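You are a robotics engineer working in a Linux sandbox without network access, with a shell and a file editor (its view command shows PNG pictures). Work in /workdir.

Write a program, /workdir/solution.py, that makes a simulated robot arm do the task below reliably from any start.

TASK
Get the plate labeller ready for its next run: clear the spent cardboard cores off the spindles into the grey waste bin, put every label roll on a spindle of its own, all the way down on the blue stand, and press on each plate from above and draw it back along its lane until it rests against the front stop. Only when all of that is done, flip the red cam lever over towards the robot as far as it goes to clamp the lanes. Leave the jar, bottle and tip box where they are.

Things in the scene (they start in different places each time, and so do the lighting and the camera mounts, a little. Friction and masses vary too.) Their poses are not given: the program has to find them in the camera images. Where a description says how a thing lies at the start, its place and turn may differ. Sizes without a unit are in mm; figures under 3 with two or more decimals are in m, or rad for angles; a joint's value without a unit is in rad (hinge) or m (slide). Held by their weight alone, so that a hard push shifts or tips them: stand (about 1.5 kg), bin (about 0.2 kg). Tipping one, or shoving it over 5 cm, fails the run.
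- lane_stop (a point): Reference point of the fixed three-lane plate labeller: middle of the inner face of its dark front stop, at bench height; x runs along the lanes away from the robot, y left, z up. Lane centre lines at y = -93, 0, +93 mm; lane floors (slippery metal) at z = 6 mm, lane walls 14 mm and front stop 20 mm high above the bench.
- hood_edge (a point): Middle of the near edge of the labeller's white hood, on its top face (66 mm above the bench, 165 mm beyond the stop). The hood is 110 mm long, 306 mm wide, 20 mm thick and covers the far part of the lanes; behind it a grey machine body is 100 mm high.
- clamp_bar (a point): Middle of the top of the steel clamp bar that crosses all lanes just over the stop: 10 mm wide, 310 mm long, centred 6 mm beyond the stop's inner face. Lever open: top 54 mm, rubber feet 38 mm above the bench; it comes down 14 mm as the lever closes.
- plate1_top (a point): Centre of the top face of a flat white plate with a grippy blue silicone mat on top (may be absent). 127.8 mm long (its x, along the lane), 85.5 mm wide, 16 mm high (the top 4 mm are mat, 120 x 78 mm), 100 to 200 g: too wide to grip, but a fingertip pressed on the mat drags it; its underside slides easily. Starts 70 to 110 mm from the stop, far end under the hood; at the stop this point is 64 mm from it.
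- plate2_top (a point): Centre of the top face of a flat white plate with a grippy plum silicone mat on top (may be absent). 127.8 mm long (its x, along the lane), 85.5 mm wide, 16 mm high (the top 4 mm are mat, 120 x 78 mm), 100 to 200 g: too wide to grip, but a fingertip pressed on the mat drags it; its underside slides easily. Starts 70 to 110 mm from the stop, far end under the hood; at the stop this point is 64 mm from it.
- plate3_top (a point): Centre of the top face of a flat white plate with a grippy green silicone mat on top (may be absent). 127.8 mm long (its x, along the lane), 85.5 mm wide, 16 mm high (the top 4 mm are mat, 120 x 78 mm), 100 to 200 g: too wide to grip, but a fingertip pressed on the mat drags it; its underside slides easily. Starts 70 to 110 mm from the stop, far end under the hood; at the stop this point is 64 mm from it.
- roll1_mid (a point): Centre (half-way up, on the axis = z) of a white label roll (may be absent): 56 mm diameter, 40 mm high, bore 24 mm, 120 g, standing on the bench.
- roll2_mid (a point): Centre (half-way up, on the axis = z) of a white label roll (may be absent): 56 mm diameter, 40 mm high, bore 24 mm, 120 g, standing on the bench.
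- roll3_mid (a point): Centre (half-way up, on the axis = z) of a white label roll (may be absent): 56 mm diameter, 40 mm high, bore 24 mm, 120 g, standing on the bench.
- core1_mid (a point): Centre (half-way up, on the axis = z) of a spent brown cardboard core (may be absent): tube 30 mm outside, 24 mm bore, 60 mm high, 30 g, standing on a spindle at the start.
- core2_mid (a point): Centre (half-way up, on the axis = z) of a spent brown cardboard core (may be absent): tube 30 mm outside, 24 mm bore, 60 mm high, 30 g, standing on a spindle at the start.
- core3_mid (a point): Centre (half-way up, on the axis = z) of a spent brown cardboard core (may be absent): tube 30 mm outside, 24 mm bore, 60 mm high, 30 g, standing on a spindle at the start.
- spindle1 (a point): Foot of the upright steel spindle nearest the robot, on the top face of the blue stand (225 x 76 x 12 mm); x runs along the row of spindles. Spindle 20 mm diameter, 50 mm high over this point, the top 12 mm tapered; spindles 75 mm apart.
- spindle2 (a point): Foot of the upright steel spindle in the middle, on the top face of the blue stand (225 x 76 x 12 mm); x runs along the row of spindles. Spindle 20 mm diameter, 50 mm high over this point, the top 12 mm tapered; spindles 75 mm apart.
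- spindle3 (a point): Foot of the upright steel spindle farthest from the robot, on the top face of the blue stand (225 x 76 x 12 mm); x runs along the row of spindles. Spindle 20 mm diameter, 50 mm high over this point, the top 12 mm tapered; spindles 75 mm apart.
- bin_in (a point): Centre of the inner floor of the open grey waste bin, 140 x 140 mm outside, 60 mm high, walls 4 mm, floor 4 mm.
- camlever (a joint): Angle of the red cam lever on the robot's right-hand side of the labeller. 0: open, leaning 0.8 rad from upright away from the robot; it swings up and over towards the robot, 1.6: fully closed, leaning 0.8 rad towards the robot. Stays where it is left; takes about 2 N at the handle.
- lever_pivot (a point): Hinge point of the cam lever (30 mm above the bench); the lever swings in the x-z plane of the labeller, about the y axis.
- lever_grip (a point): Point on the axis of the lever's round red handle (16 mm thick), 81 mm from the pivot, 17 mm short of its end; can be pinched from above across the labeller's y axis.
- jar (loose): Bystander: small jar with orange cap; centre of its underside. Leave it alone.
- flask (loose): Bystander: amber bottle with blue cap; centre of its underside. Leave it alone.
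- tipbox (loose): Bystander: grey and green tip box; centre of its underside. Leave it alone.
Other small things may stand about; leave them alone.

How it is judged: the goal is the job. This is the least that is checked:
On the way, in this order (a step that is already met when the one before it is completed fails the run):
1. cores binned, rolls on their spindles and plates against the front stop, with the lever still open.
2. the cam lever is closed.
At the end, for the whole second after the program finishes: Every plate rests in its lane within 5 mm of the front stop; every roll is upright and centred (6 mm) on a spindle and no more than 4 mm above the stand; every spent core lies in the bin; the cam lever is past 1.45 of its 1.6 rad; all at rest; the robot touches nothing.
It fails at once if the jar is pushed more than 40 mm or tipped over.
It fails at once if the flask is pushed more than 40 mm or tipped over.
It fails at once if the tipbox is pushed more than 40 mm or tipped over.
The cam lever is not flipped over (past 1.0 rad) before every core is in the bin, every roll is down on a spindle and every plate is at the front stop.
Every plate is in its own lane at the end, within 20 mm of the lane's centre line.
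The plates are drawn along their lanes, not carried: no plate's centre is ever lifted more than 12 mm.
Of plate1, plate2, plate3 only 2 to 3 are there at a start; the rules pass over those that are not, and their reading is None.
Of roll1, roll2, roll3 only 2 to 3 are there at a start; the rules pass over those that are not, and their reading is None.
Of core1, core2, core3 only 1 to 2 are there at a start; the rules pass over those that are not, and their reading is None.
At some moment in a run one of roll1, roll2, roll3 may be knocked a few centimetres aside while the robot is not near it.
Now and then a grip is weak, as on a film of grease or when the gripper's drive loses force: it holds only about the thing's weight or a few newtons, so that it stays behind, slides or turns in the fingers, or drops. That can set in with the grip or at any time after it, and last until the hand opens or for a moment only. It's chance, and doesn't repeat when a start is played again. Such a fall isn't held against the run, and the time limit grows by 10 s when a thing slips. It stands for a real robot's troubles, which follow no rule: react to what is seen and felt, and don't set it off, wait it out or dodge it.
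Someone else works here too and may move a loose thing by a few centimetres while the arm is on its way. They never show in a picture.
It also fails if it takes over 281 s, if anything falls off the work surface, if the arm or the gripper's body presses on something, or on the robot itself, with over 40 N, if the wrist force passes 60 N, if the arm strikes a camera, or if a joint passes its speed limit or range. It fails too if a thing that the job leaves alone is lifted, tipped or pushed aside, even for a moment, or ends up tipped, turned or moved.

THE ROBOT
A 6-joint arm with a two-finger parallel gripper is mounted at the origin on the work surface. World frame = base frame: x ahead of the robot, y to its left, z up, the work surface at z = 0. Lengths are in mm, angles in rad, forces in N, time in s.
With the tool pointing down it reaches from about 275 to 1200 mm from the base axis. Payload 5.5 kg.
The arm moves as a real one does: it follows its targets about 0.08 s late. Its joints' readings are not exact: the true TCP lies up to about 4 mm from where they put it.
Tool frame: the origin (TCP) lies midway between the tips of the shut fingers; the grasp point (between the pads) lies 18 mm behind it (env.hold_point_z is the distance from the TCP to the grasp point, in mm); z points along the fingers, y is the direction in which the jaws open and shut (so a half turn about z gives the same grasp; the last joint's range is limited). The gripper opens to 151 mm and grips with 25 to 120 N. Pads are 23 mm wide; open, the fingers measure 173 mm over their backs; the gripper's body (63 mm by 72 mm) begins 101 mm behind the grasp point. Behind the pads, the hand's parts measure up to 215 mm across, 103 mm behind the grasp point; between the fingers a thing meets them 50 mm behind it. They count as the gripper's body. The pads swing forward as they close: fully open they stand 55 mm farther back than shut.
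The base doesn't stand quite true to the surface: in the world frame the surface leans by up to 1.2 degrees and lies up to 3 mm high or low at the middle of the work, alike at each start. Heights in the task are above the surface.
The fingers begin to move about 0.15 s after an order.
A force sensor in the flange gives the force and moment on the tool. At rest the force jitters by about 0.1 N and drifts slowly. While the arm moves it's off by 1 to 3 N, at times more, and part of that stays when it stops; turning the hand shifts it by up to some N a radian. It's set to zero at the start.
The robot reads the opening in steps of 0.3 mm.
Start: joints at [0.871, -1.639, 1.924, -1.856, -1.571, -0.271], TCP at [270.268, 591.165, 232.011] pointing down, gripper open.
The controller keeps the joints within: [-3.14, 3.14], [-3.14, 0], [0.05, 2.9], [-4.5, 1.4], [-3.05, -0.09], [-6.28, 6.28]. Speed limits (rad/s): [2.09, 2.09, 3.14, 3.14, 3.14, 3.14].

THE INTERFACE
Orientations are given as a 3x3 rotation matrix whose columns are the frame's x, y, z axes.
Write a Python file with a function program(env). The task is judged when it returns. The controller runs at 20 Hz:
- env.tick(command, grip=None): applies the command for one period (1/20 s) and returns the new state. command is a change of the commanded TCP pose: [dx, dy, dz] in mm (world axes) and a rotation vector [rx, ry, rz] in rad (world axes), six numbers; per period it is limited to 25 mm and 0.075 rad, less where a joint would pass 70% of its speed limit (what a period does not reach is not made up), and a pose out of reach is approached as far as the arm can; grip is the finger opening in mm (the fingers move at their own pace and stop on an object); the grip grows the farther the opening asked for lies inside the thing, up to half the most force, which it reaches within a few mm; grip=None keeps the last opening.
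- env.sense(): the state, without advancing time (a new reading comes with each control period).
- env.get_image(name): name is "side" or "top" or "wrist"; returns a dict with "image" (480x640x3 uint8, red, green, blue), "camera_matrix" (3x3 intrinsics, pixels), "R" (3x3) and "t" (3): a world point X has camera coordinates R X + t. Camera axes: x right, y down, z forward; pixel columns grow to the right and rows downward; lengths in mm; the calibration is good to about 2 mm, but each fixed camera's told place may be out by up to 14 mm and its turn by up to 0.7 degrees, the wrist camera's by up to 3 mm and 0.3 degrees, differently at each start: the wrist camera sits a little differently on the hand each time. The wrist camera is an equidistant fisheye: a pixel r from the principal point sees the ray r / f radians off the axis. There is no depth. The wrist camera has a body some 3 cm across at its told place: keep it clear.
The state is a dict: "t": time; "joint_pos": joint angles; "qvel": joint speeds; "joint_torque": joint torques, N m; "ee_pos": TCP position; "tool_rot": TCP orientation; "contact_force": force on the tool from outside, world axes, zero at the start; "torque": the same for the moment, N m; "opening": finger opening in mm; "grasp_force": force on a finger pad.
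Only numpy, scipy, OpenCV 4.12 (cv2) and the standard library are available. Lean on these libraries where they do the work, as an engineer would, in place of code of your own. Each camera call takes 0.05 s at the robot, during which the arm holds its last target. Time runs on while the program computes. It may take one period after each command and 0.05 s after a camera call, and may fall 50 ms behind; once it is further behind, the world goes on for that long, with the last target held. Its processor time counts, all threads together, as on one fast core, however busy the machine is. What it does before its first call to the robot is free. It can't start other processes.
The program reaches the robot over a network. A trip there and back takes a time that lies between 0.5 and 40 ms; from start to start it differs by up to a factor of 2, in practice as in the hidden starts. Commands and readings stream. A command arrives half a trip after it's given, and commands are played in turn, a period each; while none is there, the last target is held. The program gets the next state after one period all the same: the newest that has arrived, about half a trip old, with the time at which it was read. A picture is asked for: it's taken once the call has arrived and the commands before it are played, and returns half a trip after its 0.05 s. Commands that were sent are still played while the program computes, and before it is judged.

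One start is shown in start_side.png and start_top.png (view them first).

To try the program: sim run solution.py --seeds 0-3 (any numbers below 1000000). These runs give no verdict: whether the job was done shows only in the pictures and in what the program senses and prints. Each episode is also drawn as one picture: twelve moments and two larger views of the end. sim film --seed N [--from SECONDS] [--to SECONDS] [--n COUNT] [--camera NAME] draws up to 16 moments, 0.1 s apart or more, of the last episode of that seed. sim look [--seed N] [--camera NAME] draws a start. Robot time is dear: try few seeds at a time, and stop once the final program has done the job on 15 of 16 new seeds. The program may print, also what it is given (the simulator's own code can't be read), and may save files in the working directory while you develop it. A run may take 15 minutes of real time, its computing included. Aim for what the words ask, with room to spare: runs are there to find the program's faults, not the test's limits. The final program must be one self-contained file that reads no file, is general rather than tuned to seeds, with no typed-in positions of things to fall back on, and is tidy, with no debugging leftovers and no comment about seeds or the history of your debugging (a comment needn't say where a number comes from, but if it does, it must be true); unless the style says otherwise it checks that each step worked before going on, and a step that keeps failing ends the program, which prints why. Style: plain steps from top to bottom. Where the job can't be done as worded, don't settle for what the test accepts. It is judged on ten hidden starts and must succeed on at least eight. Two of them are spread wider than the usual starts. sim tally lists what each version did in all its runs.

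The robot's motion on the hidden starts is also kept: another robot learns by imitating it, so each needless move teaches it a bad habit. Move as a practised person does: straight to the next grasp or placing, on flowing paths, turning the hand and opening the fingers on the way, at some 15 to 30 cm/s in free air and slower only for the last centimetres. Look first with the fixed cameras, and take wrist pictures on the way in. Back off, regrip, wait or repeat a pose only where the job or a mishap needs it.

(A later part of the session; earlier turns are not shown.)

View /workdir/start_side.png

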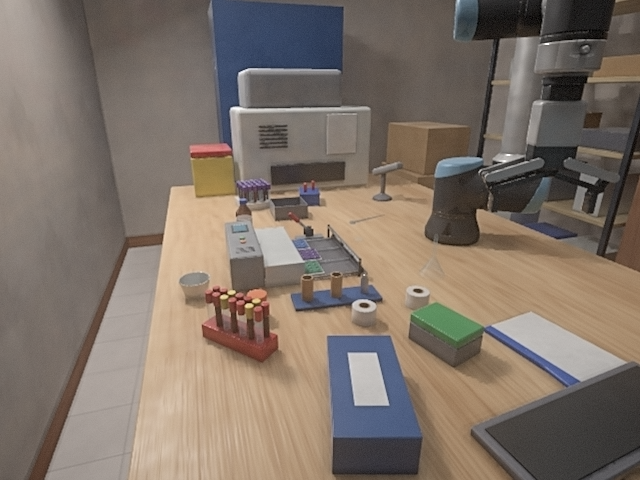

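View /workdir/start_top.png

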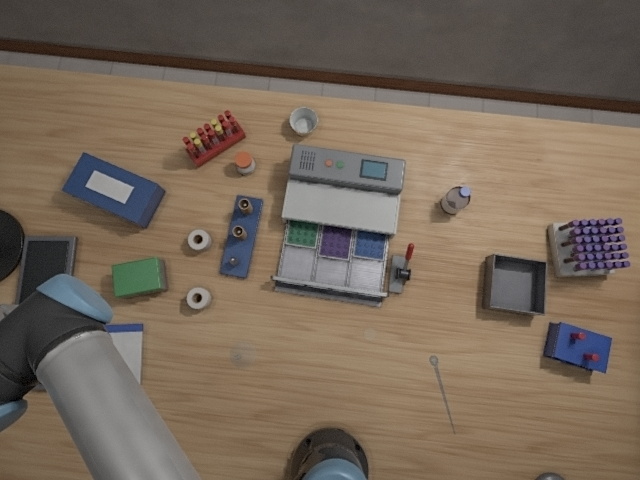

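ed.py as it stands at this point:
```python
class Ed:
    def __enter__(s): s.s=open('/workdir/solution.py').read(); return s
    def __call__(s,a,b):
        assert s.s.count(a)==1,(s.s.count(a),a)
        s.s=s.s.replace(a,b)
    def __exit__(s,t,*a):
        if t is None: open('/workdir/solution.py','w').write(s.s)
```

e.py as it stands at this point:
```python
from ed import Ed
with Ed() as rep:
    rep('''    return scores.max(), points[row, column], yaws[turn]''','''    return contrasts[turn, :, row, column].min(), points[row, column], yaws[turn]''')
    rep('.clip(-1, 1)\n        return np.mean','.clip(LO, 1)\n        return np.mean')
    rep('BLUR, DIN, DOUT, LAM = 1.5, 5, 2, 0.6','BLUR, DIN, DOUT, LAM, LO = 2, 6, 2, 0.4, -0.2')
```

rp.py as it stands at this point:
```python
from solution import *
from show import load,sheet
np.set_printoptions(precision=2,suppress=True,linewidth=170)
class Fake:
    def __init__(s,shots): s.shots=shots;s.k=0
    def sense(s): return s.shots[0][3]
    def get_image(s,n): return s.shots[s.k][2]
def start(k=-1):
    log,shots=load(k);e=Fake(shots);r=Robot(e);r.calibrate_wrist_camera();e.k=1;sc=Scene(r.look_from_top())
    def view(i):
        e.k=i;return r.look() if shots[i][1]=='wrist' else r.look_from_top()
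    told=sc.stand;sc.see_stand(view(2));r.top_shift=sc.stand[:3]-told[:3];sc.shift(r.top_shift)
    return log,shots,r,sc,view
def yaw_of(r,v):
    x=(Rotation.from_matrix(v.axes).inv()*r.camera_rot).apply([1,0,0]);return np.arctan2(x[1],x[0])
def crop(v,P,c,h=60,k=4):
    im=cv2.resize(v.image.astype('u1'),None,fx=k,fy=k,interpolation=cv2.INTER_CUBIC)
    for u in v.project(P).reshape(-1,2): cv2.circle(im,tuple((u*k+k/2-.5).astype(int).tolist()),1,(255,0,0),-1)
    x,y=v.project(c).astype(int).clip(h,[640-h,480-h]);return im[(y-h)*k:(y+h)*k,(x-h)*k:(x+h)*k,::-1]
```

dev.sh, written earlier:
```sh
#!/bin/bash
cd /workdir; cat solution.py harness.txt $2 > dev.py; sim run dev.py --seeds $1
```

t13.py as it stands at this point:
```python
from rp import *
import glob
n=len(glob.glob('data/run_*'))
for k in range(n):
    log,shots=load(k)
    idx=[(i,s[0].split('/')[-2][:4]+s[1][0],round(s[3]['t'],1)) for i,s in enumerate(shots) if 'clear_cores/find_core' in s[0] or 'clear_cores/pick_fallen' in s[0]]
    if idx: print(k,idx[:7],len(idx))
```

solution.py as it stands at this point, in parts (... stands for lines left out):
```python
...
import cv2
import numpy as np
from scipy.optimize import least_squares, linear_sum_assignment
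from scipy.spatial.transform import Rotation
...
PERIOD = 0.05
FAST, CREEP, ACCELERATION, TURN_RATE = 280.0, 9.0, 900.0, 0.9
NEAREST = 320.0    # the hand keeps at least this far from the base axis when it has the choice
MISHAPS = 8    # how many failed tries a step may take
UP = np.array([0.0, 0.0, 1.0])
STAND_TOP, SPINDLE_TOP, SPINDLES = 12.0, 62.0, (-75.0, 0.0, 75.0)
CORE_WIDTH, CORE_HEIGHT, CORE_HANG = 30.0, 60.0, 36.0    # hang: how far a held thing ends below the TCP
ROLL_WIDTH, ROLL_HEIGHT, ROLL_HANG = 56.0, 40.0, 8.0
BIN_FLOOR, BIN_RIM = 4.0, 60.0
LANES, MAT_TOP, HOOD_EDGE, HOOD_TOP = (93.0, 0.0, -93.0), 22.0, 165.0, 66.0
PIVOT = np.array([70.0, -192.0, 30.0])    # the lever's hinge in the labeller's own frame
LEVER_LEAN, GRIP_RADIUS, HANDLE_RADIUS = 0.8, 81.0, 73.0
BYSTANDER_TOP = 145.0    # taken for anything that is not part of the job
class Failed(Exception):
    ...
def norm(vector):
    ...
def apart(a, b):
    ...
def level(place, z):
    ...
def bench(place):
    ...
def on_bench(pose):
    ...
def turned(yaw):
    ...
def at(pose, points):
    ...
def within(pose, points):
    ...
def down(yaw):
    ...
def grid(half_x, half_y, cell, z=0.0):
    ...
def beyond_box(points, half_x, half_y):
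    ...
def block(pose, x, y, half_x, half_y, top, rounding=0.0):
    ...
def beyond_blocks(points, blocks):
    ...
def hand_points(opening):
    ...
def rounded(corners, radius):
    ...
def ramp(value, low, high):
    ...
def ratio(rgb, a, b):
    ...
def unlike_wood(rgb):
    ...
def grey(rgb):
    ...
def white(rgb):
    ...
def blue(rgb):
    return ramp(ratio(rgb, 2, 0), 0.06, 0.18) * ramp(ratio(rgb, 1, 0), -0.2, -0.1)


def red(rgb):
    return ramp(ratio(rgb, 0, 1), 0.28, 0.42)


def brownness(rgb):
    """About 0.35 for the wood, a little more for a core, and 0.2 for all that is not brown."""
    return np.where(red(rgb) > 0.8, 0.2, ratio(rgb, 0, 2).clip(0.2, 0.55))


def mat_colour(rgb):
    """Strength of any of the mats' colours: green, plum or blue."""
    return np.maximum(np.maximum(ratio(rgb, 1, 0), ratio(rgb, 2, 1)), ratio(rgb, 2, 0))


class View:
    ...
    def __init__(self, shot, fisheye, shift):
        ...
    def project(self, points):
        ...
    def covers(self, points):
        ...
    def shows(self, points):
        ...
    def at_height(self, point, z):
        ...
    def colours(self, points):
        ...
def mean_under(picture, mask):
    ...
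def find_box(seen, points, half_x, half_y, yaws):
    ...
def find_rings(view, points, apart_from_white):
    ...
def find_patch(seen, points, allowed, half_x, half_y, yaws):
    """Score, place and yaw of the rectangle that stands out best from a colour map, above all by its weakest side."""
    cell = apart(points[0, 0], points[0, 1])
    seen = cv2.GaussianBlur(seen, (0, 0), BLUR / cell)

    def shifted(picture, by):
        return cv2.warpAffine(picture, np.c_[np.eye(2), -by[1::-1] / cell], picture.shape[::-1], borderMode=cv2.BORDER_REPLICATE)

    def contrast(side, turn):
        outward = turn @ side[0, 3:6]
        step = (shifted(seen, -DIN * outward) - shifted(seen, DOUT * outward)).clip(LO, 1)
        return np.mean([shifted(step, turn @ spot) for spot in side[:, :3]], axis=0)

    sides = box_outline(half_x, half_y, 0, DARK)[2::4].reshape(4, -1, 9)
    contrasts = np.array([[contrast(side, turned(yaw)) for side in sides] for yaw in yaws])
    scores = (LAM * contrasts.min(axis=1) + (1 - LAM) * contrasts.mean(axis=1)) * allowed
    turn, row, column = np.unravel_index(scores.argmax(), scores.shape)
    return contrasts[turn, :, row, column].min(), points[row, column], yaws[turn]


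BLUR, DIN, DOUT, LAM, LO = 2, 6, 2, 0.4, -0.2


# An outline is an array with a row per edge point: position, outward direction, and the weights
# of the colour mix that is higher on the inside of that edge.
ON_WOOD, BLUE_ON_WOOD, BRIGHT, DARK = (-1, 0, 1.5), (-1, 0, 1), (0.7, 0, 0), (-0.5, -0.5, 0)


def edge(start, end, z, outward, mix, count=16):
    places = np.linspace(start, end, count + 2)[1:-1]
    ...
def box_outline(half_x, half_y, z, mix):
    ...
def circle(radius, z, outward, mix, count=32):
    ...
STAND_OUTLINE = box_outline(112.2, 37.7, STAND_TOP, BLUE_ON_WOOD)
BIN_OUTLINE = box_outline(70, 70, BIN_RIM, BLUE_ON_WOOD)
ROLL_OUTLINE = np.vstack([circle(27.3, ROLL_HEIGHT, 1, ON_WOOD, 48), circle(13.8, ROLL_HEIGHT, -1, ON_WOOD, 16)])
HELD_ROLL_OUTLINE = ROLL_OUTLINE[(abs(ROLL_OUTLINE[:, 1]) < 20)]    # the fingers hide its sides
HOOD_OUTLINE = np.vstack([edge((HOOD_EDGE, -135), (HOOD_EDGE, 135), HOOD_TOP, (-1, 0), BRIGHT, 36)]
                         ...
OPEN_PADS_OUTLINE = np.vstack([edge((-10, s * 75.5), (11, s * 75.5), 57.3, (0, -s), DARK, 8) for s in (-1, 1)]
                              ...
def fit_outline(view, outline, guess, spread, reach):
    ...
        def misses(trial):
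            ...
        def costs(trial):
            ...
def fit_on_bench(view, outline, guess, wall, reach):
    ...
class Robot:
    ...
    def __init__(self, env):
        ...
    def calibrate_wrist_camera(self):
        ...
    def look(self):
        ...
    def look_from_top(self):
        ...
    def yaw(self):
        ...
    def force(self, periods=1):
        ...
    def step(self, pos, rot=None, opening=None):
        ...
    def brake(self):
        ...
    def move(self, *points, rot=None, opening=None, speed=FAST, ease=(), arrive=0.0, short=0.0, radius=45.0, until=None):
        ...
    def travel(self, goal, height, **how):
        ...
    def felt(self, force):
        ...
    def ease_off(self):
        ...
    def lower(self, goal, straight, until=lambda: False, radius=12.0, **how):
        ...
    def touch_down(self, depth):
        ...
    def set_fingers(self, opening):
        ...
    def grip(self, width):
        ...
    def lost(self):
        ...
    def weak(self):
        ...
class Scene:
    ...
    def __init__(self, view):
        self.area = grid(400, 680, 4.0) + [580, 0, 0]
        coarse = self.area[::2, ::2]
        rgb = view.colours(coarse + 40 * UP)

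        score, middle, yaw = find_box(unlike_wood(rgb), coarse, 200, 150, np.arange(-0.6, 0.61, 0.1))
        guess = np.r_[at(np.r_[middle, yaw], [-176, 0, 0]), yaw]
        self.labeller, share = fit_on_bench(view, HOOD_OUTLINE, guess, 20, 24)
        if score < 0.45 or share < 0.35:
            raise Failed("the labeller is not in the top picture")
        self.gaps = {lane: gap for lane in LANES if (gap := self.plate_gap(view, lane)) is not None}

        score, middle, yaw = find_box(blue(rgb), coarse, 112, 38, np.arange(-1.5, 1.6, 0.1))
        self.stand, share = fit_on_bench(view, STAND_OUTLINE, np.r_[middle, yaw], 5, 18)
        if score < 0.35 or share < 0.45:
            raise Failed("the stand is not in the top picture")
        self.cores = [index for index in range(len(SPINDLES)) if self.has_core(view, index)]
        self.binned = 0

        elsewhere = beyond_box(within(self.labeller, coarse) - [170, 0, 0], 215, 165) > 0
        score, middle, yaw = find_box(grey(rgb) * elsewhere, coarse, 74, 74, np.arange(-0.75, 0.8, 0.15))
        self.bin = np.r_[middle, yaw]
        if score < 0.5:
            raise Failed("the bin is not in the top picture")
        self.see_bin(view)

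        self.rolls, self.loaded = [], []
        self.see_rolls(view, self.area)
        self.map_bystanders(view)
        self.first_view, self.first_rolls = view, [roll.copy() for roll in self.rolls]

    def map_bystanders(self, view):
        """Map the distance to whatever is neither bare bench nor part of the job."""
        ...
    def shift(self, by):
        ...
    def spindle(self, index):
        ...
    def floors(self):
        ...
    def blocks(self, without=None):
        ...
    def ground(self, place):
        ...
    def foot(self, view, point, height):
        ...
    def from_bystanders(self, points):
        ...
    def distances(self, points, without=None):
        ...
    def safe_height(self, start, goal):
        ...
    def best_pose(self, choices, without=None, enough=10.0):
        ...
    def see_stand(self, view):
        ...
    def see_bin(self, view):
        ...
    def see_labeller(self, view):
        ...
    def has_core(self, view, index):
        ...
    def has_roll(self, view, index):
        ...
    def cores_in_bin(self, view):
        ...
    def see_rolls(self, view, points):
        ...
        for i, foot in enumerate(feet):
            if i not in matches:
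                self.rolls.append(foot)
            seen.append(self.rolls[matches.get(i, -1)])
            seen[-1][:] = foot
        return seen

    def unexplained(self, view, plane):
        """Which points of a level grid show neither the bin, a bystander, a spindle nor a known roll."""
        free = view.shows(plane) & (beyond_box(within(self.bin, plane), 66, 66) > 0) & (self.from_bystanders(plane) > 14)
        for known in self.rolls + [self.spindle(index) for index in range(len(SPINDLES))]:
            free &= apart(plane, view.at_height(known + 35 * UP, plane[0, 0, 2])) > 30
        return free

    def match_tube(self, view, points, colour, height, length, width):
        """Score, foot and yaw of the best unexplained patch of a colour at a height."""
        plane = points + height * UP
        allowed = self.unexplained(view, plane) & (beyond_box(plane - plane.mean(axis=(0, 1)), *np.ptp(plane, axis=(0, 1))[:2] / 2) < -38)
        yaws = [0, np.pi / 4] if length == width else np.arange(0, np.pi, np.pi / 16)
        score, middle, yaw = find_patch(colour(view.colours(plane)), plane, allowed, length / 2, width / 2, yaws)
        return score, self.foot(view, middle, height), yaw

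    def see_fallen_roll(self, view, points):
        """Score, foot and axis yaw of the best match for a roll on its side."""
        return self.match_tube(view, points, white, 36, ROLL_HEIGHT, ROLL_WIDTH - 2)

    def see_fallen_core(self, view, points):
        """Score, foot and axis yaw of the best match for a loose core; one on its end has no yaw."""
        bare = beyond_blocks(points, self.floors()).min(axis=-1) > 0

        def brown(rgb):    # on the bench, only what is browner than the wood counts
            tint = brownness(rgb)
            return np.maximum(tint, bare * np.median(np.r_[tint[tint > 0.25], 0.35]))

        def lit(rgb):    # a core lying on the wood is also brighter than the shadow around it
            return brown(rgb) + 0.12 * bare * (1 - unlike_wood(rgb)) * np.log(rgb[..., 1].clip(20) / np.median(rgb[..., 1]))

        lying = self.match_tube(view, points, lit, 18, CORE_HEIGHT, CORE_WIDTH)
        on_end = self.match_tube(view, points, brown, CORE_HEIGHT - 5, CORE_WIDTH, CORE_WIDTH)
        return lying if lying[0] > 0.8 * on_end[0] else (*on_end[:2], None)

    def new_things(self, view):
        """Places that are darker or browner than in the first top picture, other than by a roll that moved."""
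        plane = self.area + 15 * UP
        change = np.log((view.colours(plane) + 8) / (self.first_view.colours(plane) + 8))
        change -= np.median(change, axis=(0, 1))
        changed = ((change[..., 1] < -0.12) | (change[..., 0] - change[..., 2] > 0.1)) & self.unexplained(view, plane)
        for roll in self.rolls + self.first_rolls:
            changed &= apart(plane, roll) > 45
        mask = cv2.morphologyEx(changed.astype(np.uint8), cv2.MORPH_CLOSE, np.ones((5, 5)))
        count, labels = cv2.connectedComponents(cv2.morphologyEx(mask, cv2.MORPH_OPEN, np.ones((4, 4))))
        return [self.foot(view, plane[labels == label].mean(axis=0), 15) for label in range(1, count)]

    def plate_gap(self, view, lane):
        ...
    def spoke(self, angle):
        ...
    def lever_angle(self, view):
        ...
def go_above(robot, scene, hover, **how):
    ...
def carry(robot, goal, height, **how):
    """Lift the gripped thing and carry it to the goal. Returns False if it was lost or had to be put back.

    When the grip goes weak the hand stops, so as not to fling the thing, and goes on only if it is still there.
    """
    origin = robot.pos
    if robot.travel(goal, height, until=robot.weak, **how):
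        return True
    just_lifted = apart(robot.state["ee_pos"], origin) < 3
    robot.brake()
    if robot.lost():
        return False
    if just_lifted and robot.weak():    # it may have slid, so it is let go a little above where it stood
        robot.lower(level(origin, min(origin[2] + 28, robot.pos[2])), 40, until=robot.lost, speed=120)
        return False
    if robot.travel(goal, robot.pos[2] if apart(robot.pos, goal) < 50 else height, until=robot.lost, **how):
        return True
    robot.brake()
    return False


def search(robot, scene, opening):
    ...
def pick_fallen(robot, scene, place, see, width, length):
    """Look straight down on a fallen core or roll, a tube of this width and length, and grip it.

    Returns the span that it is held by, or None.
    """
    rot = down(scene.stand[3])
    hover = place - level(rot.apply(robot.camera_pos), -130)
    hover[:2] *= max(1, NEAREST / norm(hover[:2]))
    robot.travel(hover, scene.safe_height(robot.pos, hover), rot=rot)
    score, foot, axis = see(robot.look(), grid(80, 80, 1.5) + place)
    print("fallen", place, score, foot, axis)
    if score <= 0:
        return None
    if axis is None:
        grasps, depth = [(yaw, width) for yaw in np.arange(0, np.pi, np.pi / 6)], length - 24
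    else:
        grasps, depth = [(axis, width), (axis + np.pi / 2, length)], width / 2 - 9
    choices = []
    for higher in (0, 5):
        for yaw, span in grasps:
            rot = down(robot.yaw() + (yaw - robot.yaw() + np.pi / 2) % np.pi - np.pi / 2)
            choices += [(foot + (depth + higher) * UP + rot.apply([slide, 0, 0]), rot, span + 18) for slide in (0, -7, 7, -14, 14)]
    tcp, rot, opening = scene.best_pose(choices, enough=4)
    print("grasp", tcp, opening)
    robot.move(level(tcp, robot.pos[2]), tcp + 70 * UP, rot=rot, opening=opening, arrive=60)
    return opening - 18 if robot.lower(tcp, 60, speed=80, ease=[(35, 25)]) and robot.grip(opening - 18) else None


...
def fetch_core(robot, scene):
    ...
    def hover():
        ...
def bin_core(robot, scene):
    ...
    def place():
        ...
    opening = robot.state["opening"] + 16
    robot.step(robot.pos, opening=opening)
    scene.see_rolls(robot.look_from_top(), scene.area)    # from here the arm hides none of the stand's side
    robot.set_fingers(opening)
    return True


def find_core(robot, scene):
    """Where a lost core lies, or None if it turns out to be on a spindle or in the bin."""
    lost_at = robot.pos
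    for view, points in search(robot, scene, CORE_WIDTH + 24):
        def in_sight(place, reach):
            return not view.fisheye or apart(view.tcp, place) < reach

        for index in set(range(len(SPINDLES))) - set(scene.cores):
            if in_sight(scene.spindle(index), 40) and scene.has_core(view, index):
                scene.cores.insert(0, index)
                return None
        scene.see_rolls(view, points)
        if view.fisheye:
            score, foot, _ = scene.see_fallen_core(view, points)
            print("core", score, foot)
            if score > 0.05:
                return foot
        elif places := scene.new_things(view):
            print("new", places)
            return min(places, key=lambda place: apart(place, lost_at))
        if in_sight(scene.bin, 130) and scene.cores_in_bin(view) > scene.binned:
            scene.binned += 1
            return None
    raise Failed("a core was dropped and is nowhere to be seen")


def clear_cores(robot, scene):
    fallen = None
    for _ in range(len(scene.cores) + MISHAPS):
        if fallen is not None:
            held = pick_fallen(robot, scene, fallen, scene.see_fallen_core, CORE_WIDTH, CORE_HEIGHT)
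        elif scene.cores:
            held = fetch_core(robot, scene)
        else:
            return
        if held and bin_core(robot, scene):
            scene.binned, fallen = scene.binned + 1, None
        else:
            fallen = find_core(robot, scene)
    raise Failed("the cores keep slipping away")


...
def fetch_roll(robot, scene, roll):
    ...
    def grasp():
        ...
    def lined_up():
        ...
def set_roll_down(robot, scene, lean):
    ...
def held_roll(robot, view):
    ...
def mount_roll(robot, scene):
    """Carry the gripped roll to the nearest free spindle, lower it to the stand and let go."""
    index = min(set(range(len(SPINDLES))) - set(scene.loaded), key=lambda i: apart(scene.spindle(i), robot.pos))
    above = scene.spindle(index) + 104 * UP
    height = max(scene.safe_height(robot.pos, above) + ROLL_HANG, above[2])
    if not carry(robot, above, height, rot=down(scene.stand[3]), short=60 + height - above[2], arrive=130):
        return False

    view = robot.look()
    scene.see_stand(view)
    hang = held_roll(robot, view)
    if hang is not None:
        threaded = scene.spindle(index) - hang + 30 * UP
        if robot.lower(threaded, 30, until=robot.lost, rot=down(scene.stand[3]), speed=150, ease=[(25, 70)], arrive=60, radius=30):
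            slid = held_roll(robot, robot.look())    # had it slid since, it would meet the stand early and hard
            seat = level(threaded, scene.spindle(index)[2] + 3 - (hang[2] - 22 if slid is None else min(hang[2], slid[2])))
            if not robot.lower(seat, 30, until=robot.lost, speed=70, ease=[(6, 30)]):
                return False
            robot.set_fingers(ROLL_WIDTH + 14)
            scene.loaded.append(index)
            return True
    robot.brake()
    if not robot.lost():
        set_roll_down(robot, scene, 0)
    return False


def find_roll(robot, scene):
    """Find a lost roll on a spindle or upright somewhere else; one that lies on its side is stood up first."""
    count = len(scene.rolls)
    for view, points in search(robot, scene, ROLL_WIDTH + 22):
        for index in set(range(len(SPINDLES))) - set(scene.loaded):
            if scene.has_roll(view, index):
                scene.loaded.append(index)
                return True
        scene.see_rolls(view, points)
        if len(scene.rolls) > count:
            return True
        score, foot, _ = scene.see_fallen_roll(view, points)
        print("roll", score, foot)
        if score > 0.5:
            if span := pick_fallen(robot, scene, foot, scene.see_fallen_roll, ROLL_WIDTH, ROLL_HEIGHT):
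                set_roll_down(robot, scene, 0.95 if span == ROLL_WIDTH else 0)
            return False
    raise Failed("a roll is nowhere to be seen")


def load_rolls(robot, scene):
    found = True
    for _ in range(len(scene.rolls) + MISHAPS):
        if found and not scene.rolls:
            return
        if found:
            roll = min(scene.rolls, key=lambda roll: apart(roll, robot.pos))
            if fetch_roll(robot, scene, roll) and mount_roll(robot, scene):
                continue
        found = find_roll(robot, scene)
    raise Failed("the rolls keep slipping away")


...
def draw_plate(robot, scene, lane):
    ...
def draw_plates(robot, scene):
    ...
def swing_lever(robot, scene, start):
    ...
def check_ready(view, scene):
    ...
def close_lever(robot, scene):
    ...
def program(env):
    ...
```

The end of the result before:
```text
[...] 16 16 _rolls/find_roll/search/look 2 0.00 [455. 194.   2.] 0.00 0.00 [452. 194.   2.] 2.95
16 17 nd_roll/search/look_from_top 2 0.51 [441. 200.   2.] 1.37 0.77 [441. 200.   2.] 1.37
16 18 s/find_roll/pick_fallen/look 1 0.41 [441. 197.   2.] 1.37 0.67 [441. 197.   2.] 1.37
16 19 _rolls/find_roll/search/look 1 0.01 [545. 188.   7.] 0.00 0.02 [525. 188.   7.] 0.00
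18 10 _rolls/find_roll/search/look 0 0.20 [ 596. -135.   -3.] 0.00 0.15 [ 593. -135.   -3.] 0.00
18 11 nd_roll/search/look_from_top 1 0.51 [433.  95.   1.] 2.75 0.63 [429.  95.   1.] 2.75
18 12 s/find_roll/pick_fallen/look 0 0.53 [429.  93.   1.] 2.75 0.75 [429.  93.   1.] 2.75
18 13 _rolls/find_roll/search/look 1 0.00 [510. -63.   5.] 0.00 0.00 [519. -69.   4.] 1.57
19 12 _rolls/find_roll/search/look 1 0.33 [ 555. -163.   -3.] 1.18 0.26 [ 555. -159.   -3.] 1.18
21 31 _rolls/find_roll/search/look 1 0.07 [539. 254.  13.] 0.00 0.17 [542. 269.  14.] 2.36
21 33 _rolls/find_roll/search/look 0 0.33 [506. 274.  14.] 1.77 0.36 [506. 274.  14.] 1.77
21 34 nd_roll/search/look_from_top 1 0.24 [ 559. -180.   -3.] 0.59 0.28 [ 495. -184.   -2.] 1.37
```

```bash
cd /workdir && cat > e.py <<'E'
from ed import Ed
s=open('solution.py').read()
def between(a,b):
    i=s.index(a);return s[i:s.index(b,i)]
with Ed() as rep:
    rep('BLUR, DIN, DOUT, LAM, LO = 2, 6, 2, 0.4, -0.2\n\n\n','')
    rep('BLUR / cell','2 / cell')
    rep('(shifted(seen, -DIN * outward) - shifted(seen, DOUT * outward)).clip(LO, 1)','(shifted(seen, -4 * outward) - shifted(seen, 4 * outward)).clip(-0.2, 1)')
    rep('(LAM * contrasts.min(axis=1) + (1 - LAM) * contrasts.mean(axis=1))','(0.4 * contrasts.min(axis=1) + 0.6 * contrasts.mean(axis=1))')
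    rep('''"""Score, place and yaw of the rectangle that stands out best from a colour map, above all by its weakest side."""''',
        '''"""The rectangle that stands out best from a colour map: the contrast of its weakest side, its place and yaw."""''')
    rep(between('def brownness(rgb):','def mat_colour'),'''def brown(rgb, light):
    """Zero for all but wood and cardboard, which differ a little in tint and in how much light they show."""
    shade = ratio(rgb, 0, 2).clip(0, 0.6) + light * np.log(rgb[..., 1].clip(25) / 128)
    return 4 * (1 + shade) * (1 - unlike_wood(rgb)) * (1 - red(rgb))


''')
    rep(between('    def see_fallen_roll(','    def new_things'),'''    def see_fallen_roll(self, view, points):
        """Foot and axis yaw of a roll on its side, or None."""
        score, foot, yaw = self.match_tube(view, points, white, 36, ROLL_HEIGHT, ROLL_WIDTH - 2)
        return (foot, yaw) if score > 0.45 else None

    def see_fallen_core(self, view, points, contrast=-1.0):
        """Foot and axis yaw of the best match for a loose core, or None if it has less than this contrast.

        A lying core is brighter than the shade around it; one on its end shows its dark bore and has no yaw.
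        """
        lit = CORE_WIDTH - 4
        lying = self.match_tube(view, points, lambda rgb: brown(rgb, 1.0), 18, CORE_HEIGHT - 4, lit)
        on_end = self.match_tube(view, points, lambda rgb: brown(rgb, -0.4), CORE_HEIGHT - 5, lit, lit)
        score, foot, yaw = (*on_end[:2], None) if on_end[0] > max(lying[0], 0.6) else lying
        return (foot, yaw) if score > contrast else None

''')
    rep('change[..., 1] < -0.12','change[..., 1] < -0.18')
    rep('''    score, foot, axis = see(robot.look(), grid(80, 80, 1.5) + place)
    print("fallen", place, score, foot, axis)
    if score <= 0:
        return None
''','''    seen = see(robot.look(), grid(66, 66, 1.5) + place)
    print("fallen", place, seen)
    if seen is None:
        return None
    foot, axis = seen
''')
    rep('''def find_core(robot, scene):
    """Where a lost core lies, or None if it turns out to be on a spindle or in the bin."""
''','''def find_core(robot, scene, tried):
    """Where a lost core lies, or None if it turns out to be on a spindle or in the bin."""
''')
    rep(between('''        if view.fisheye:
            score, foot, _ = scene.see_fallen_core''','    raise Failed("a core was'),'''        if in_sight(scene.bin, 130) and scene.cores_in_bin(view) > scene.binned:
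            scene.binned += 1
            return None
        if view.fisheye:
            if seen := scene.see_fallen_core(view, points, contrast=0.85):
                return seen[0]
        elif places := scene.new_things(view):
            print("new", places)
            return min(places, key=lambda place: (sum(apart(place, old) < 25 for old in tried), apart(place, lost_at)))
''')
    rep('''    fallen = None
    for _ in range(len(scene.cores) + MISHAPS):
        if fallen is not None:
''','''    fallen, tried = None, []
    for _ in range(len(scene.cores) + MISHAPS):
        if fallen is not None:
            tried.append(fallen)
''')
    rep('fallen = find_core(robot, scene)','fallen = find_core(robot, scene, tried)')
    rep('''        score, foot, _ = scene.see_fallen_roll(view, points)
        print("roll", score, foot)
        if score > 0.5:
            if span := pick_fallen(robot, scene, foot, scene''','''        if seen := scene.see_fallen_roll(view, points):
            if span := pick_fallen(robot, scene, seen[0], scene''')
    # roll book-keeping
    rep('''        self.rolls, self.loaded = [], []
''','''        self.rolls, self.loaded, self.roll_count = [], [], 0
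''')
    rep(between('''        seen = []
        moves =''','    def unexplained'),'''        far, known = 220, len(self.rolls)
        costs = np.full((len(feet), known + self.rolls_missing()), 90.0)    # a missing roll may turn up anywhere
        for i, foot in enumerate(feet):
            costs[i, :known] = [min(apart(roll, foot), far) for roll in self.rolls]
        matches = {i: j for i, j in zip(*linear_sum_assignment(costs)) if j < known and costs[i, j] < far}
        seen = []
        for i, foot in enumerate(feet):
            if i not in matches:
                self.rolls.append(foot)
            seen.append(self.rolls[matches.get(i, -1)])
            seen[-1][:] = foot
        self.roll_count = max(self.roll_count, len(self.rolls) + len(self.loaded))
        return seen

    def rolls_missing(self):
        return max(self.roll_count - len(self.rolls) - len(self.loaded), 0)

''')
    rep('''    count = len(scene.rolls)
    for view, points in search(robot, scene, ROLL_WIDTH + 22):
        for index in set(range(len(SPINDLES))) - set(scene.loaded):
            if scene.has_roll(view, index):
                scene.loaded.append(index)
                return True
        scene.see_rolls(view, points)
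        if len(scene.rolls) > count:
            return True
''','''    for view, points in search(robot, scene, ROLL_WIDTH + 22):
        scene.loaded += [index for index in range(len(SPINDLES)) if index not in scene.loaded and scene.has_roll(view, index)]
        scene.see_rolls(view, points)
        if not scene.rolls_missing():
            return
''')
    rep('''                set_roll_down(robot, scene, 0.95 if span == ROLL_WIDTH else 0)
            return False
''','''                set_roll_down(robot, scene, 0.95 if span == ROLL_WIDTH else 0)
            return
''')
    rep(between('''    found = True
    for _''','    raise Failed("the rolls keep'),'''    for _ in range(len(scene.rolls) + 2 * MISHAPS):    # a mishap takes two rounds: the failed try and the search
        if scene.rolls_missing():
            find_roll(robot, scene)
        elif not scene.rolls:
            return
        elif fetch_roll(robot, scene, min(scene.rolls, key=lambda roll: apart(roll, robot.pos))):
            mount_roll(robot, scene)
''')
    rep('''    """Carry the gripped roll to the nearest free spindle, lower it to the stand and let go."""''','''    """Carry the gripped roll to the nearest free spindle, lower it and let go; only then does it count as loaded."""''')
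    rep('''short=60 + height - above[2], arrive=130):
        return False
''','''short=60 + height - above[2], arrive=130):
        return
''')
    rep('''            if not robot.lower(seat, 30, until=robot.lost, speed=70, ease=[(6, 30)]):
                return False
            robot.set_fingers(ROLL_WIDTH + 14)
            scene.loaded.append(index)
            return True
''','''            if robot.lower(seat, 30, until=robot.lost, speed=70, ease=[(6, 30)]):
                robot.set_fingers(ROLL_WIDTH + 14)
                scene.loaded.append(index)
            return
''')
    rep('''        set_roll_down(robot, scene, 0)
    return False
''','''        set_roll_down(robot, scene, 0)
''')
E
python3 e.py; cat > t21.py <<'E'
from rp import *
import glob
for k in range(len(glob.glob('data/run_*'))):
    log,shots=load(k)
    idx=[i for i,s in enumerate(shots) if 'find_core' in s[0] or 'clear_cores/pick' in s[0]][:5]
    if not idx: continue
    log,shots,r,sc,view=start(k);place=None
    for i in idx:
        v=view(i)
        if 'pick' in shots[i][0]:
            o=sc.see_fallen_core(v,grid(66,66,1.5)+place)
        elif v.fisheye:
            o=sc.see_fallen_core(v,grid(200,250,3.)+bench(v.tcp),.85);lost=v.tcp
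            if o: place=o[0]
        else:
            sc.see_rolls(v,sc.area);o=sc.new_things(v)
            if o: place=min(o,key=lambda p:apart(p,lost))
        print(k,i,shots[i][0][-24:],sc.cores_in_bin(v),o)
E
python3 t21.py
```

```text
5 4 es/find_core/search/look 0 None
11 4 es/find_core/search/look 0 (array([575.44, -80.3 ,   3.93]), np.float64(1.5707963267948966))
11 5 es/find_core/search/look 0 (array([573.73, -79.96,   3.95]), np.float64(1.5707963267948966))
11 6 ore/search/look_from_top 0 [array([572.08, -74.85,   4.01])]
12 4 es/find_core/search/look 0 None
12 5 es/find_core/search/look 0 None
12 6 ore/search/look_from_top 0 [array([ 651.64, -136.95,   -3.21])]
13 4 es/find_core/search/look 0 None
13 5 es/find_core/search/look 0 None
13 6 ore/search/look_from_top 0 [array([ 517.54, -226.26,   -2.99])]
14 4 es/find_core/search/look 0 (array([575.37, -80.2 ,   3.94]), np.float64(1.5707963267948966))
14 5 r_cores/pick_fallen/look 0 (array([575.37, -83.2 ,   3.91]), np.float64(1.3744467859455345))
15 4 es/find_core/search/look 0 None
15 5 ore/search/look_from_top 0 [array([ 651.37, -136.88,   -3.21])]
15 6 r_cores/pick_fallen/look 0 (array([ 642.37, -145.88,   -3.22]), None)
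16 4 es/find_core/search/look 0 None
16 5 ore/search/look_from_top 0 [array([ 519.46, -226.25,   -3.01])]
16 6 r_cores/pick_fallen/look 0 (array([ 517.96, -199.24,   -2.74]), np.float64(1.5707963267948966))
17 4 es/find_core/search/look 0 (array([570.99, -83.39,   3.94]), np.float64(1.5707963267948966))
17 5 r_cores/pick_fallen/look 0 (array([573.99, -84.89,   3.9 ]), np.float64(1.3744467859455345))
17 6 es/find_core/search/look 0 None
17 7 ore/search/look_from_top 0 []
19 4 es/find_core/search/look 0 (array([603.45, -83.38,   3.68]), np.float64(1.5707963267948966))
19 5 r_cores/pick_fallen/look 0 (array([597.45, -84.88,   3.71]), np.float64(1.3744467859455345))
20 4 es/find_core/search/look 0 None
20 5 ore/search/look_from_top 0 [array([388.49, 296.26,  15.01])]
20 6 r_cores/pick_fallen/look 0 (array([385.49, 299.26,  15.06]), np.float64(1.5707963267948966))
20 7 es/find_core/search/look 0 None
20 8 ore/search/look_from_top 0 [array([388.49, 296.26,  15.01])]
21 4 es/find_core/search/look 0 None
21 5 ore/search/look_from_top 0 [array([500.71, 166.74,   0.88])]
21 6 r_cores/pick_fallen/look 0 (array([515.71, 162.24,   0.72]), np.float64(1.5707963267948966))
21 7 es/find_core/search/look 0 None
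21 8 ore/search/look_from_top 0 [array([513.7 , 146.05,   0.58])]
```

```bash
cd /workdir && cat > e.py <<'E'
from ed import Ed
with Ed() as rep:
    rep('change[..., 1] < -0.18','change[..., 1] < -0.12')
    rep('- hang + 30 * UP','- hang + 34 * UP')
    rep('robot.lower(seat, 30, until=robot.lost,','robot.lower(seat, 30, until=robot.weak,')
    rep('origin[2] + 28','origin[2] + 32')
E
python3 e.py; ./dev.sh 8-9 fx.txt
```

```text
seed 8: ran (37.68 s, 0.72 s of it while the program computed)
  peaks (forces smoothed over 0.04 s; joint_speed as a share of its limit): {'wrist_N': 15.08, 'joint_speed': 0.45}; upsets: ['roll2 knocked at 16.1 s', 'roll1 was moved 16 mm at 24.3 s']
  printed:
    INJECT bin_core/carry 4.3 [349.2 313.9 127.4]
    Mishap at 4.7 s
    new [array([388.4, 295.8,  15. ])]
    fallen [388.4 295.8  15. ] (array([385.4, 298.8,  15.1]), np.float64(1.5707963267948966))
    grasp [385.4 291.8  21.1] 48.0
    held [ 0.5 -0.3  0.8] 0 0.76
    INJECT mount_roll/lower 31.4 [422.7 319.1  94.8]
    held [ 1.9 -0.4 -0.8] 0 0.14
    held [ 0.  -0.   1.6] 8 0.19
    held [-3.1  1.3  2.4] 16 0.12
    held [ 3.4 -0.  -6.7] 24 0.74
    Mishap at 31.9 s
    Stopped: the stand is not where it was seen
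seed 9: ran (57.29 s, 1.15 s of it while the program computed)
  peaks (forces smoothed over 0.04 s; joint_speed as a share of its limit): {'wrist_N': 26.04, 'joint_speed': 0.42}; upsets: ['roll1 was moved 22 mm at 25.9 s', 'roll3 knocked at 42.1 s']
  printed:
    INJECT bin_core/carry 4.4 [511.1 243.  132. ]
    Mishap at 4.8 s
    new [array([510.4, 158.8,   0.7]), array([575.2, -42.8,  20.3])]
    fallen [510.4 158.8   0.7] (array([514.9, 163.3,   0.7]), np.float64(1.5707963267948966))
    grasp [514.9 163.3   6.7] 48.0
    held [1.6 0.1 1.4] 0 0.95
    INJECT mount_roll/lower 31.8 [510.9 241.7  98.3]
    Mishap at 32.2 s
    Mishap at 35.5 s
    held [0.3 0.1 1.1] 0 0.95
    held [0.4 0.2 1.3] 0 0.83
    {93.0: np.float64(71.4), 0.0: np.float64(72.4), -93.0: np.float64(99.9)}
    touch [ 0.   0.  -0.4]
    end -3.7513359069824217 [1.8 1.6 2.1 2.7 2.9 2.8 2.2 6.3]
    {93.0: np.float64(-1.2000000000000028), 0.0: np.float64(72.4), -93.0: np.float64(99.9)}
    touch [ 0.   0.  -0.6]
    end -2.8431060791015623 [1.7 2.1 2.1 2.3 2.9 2.6 2.5 7.4]
    {93.0: np.float64(-1.2000000000000028), 0.0: np.float64(-1.2000000000000028), -93.0: np.float64(99.9)}
    touch [ 0.   0.  -0.6]
    end -2.7596786499023436 [2.6 2.  3.3 3.  3.2 2.7 2.9 6.5]
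    {93.0: np.float64(-1.2000000000000028), 0.0: np.float64(-1.2000000000000028), -93.0: np.float64(-0.7000000000000028)}
    lever 0.18 1.6491313048799987 80.35705725130427 [ 6.2  5.9  6.1  6.   6.1  6.   9.9 15.7]
    angle 1.61
    Done: cores binned, rolls loaded, plates at the stop, lever closed
seed 8 drawn, picture: /workdir/pics/film_32_8.png
seed 9 drawn, picture: /workdir/pics/film_32_9.png
2 run
```

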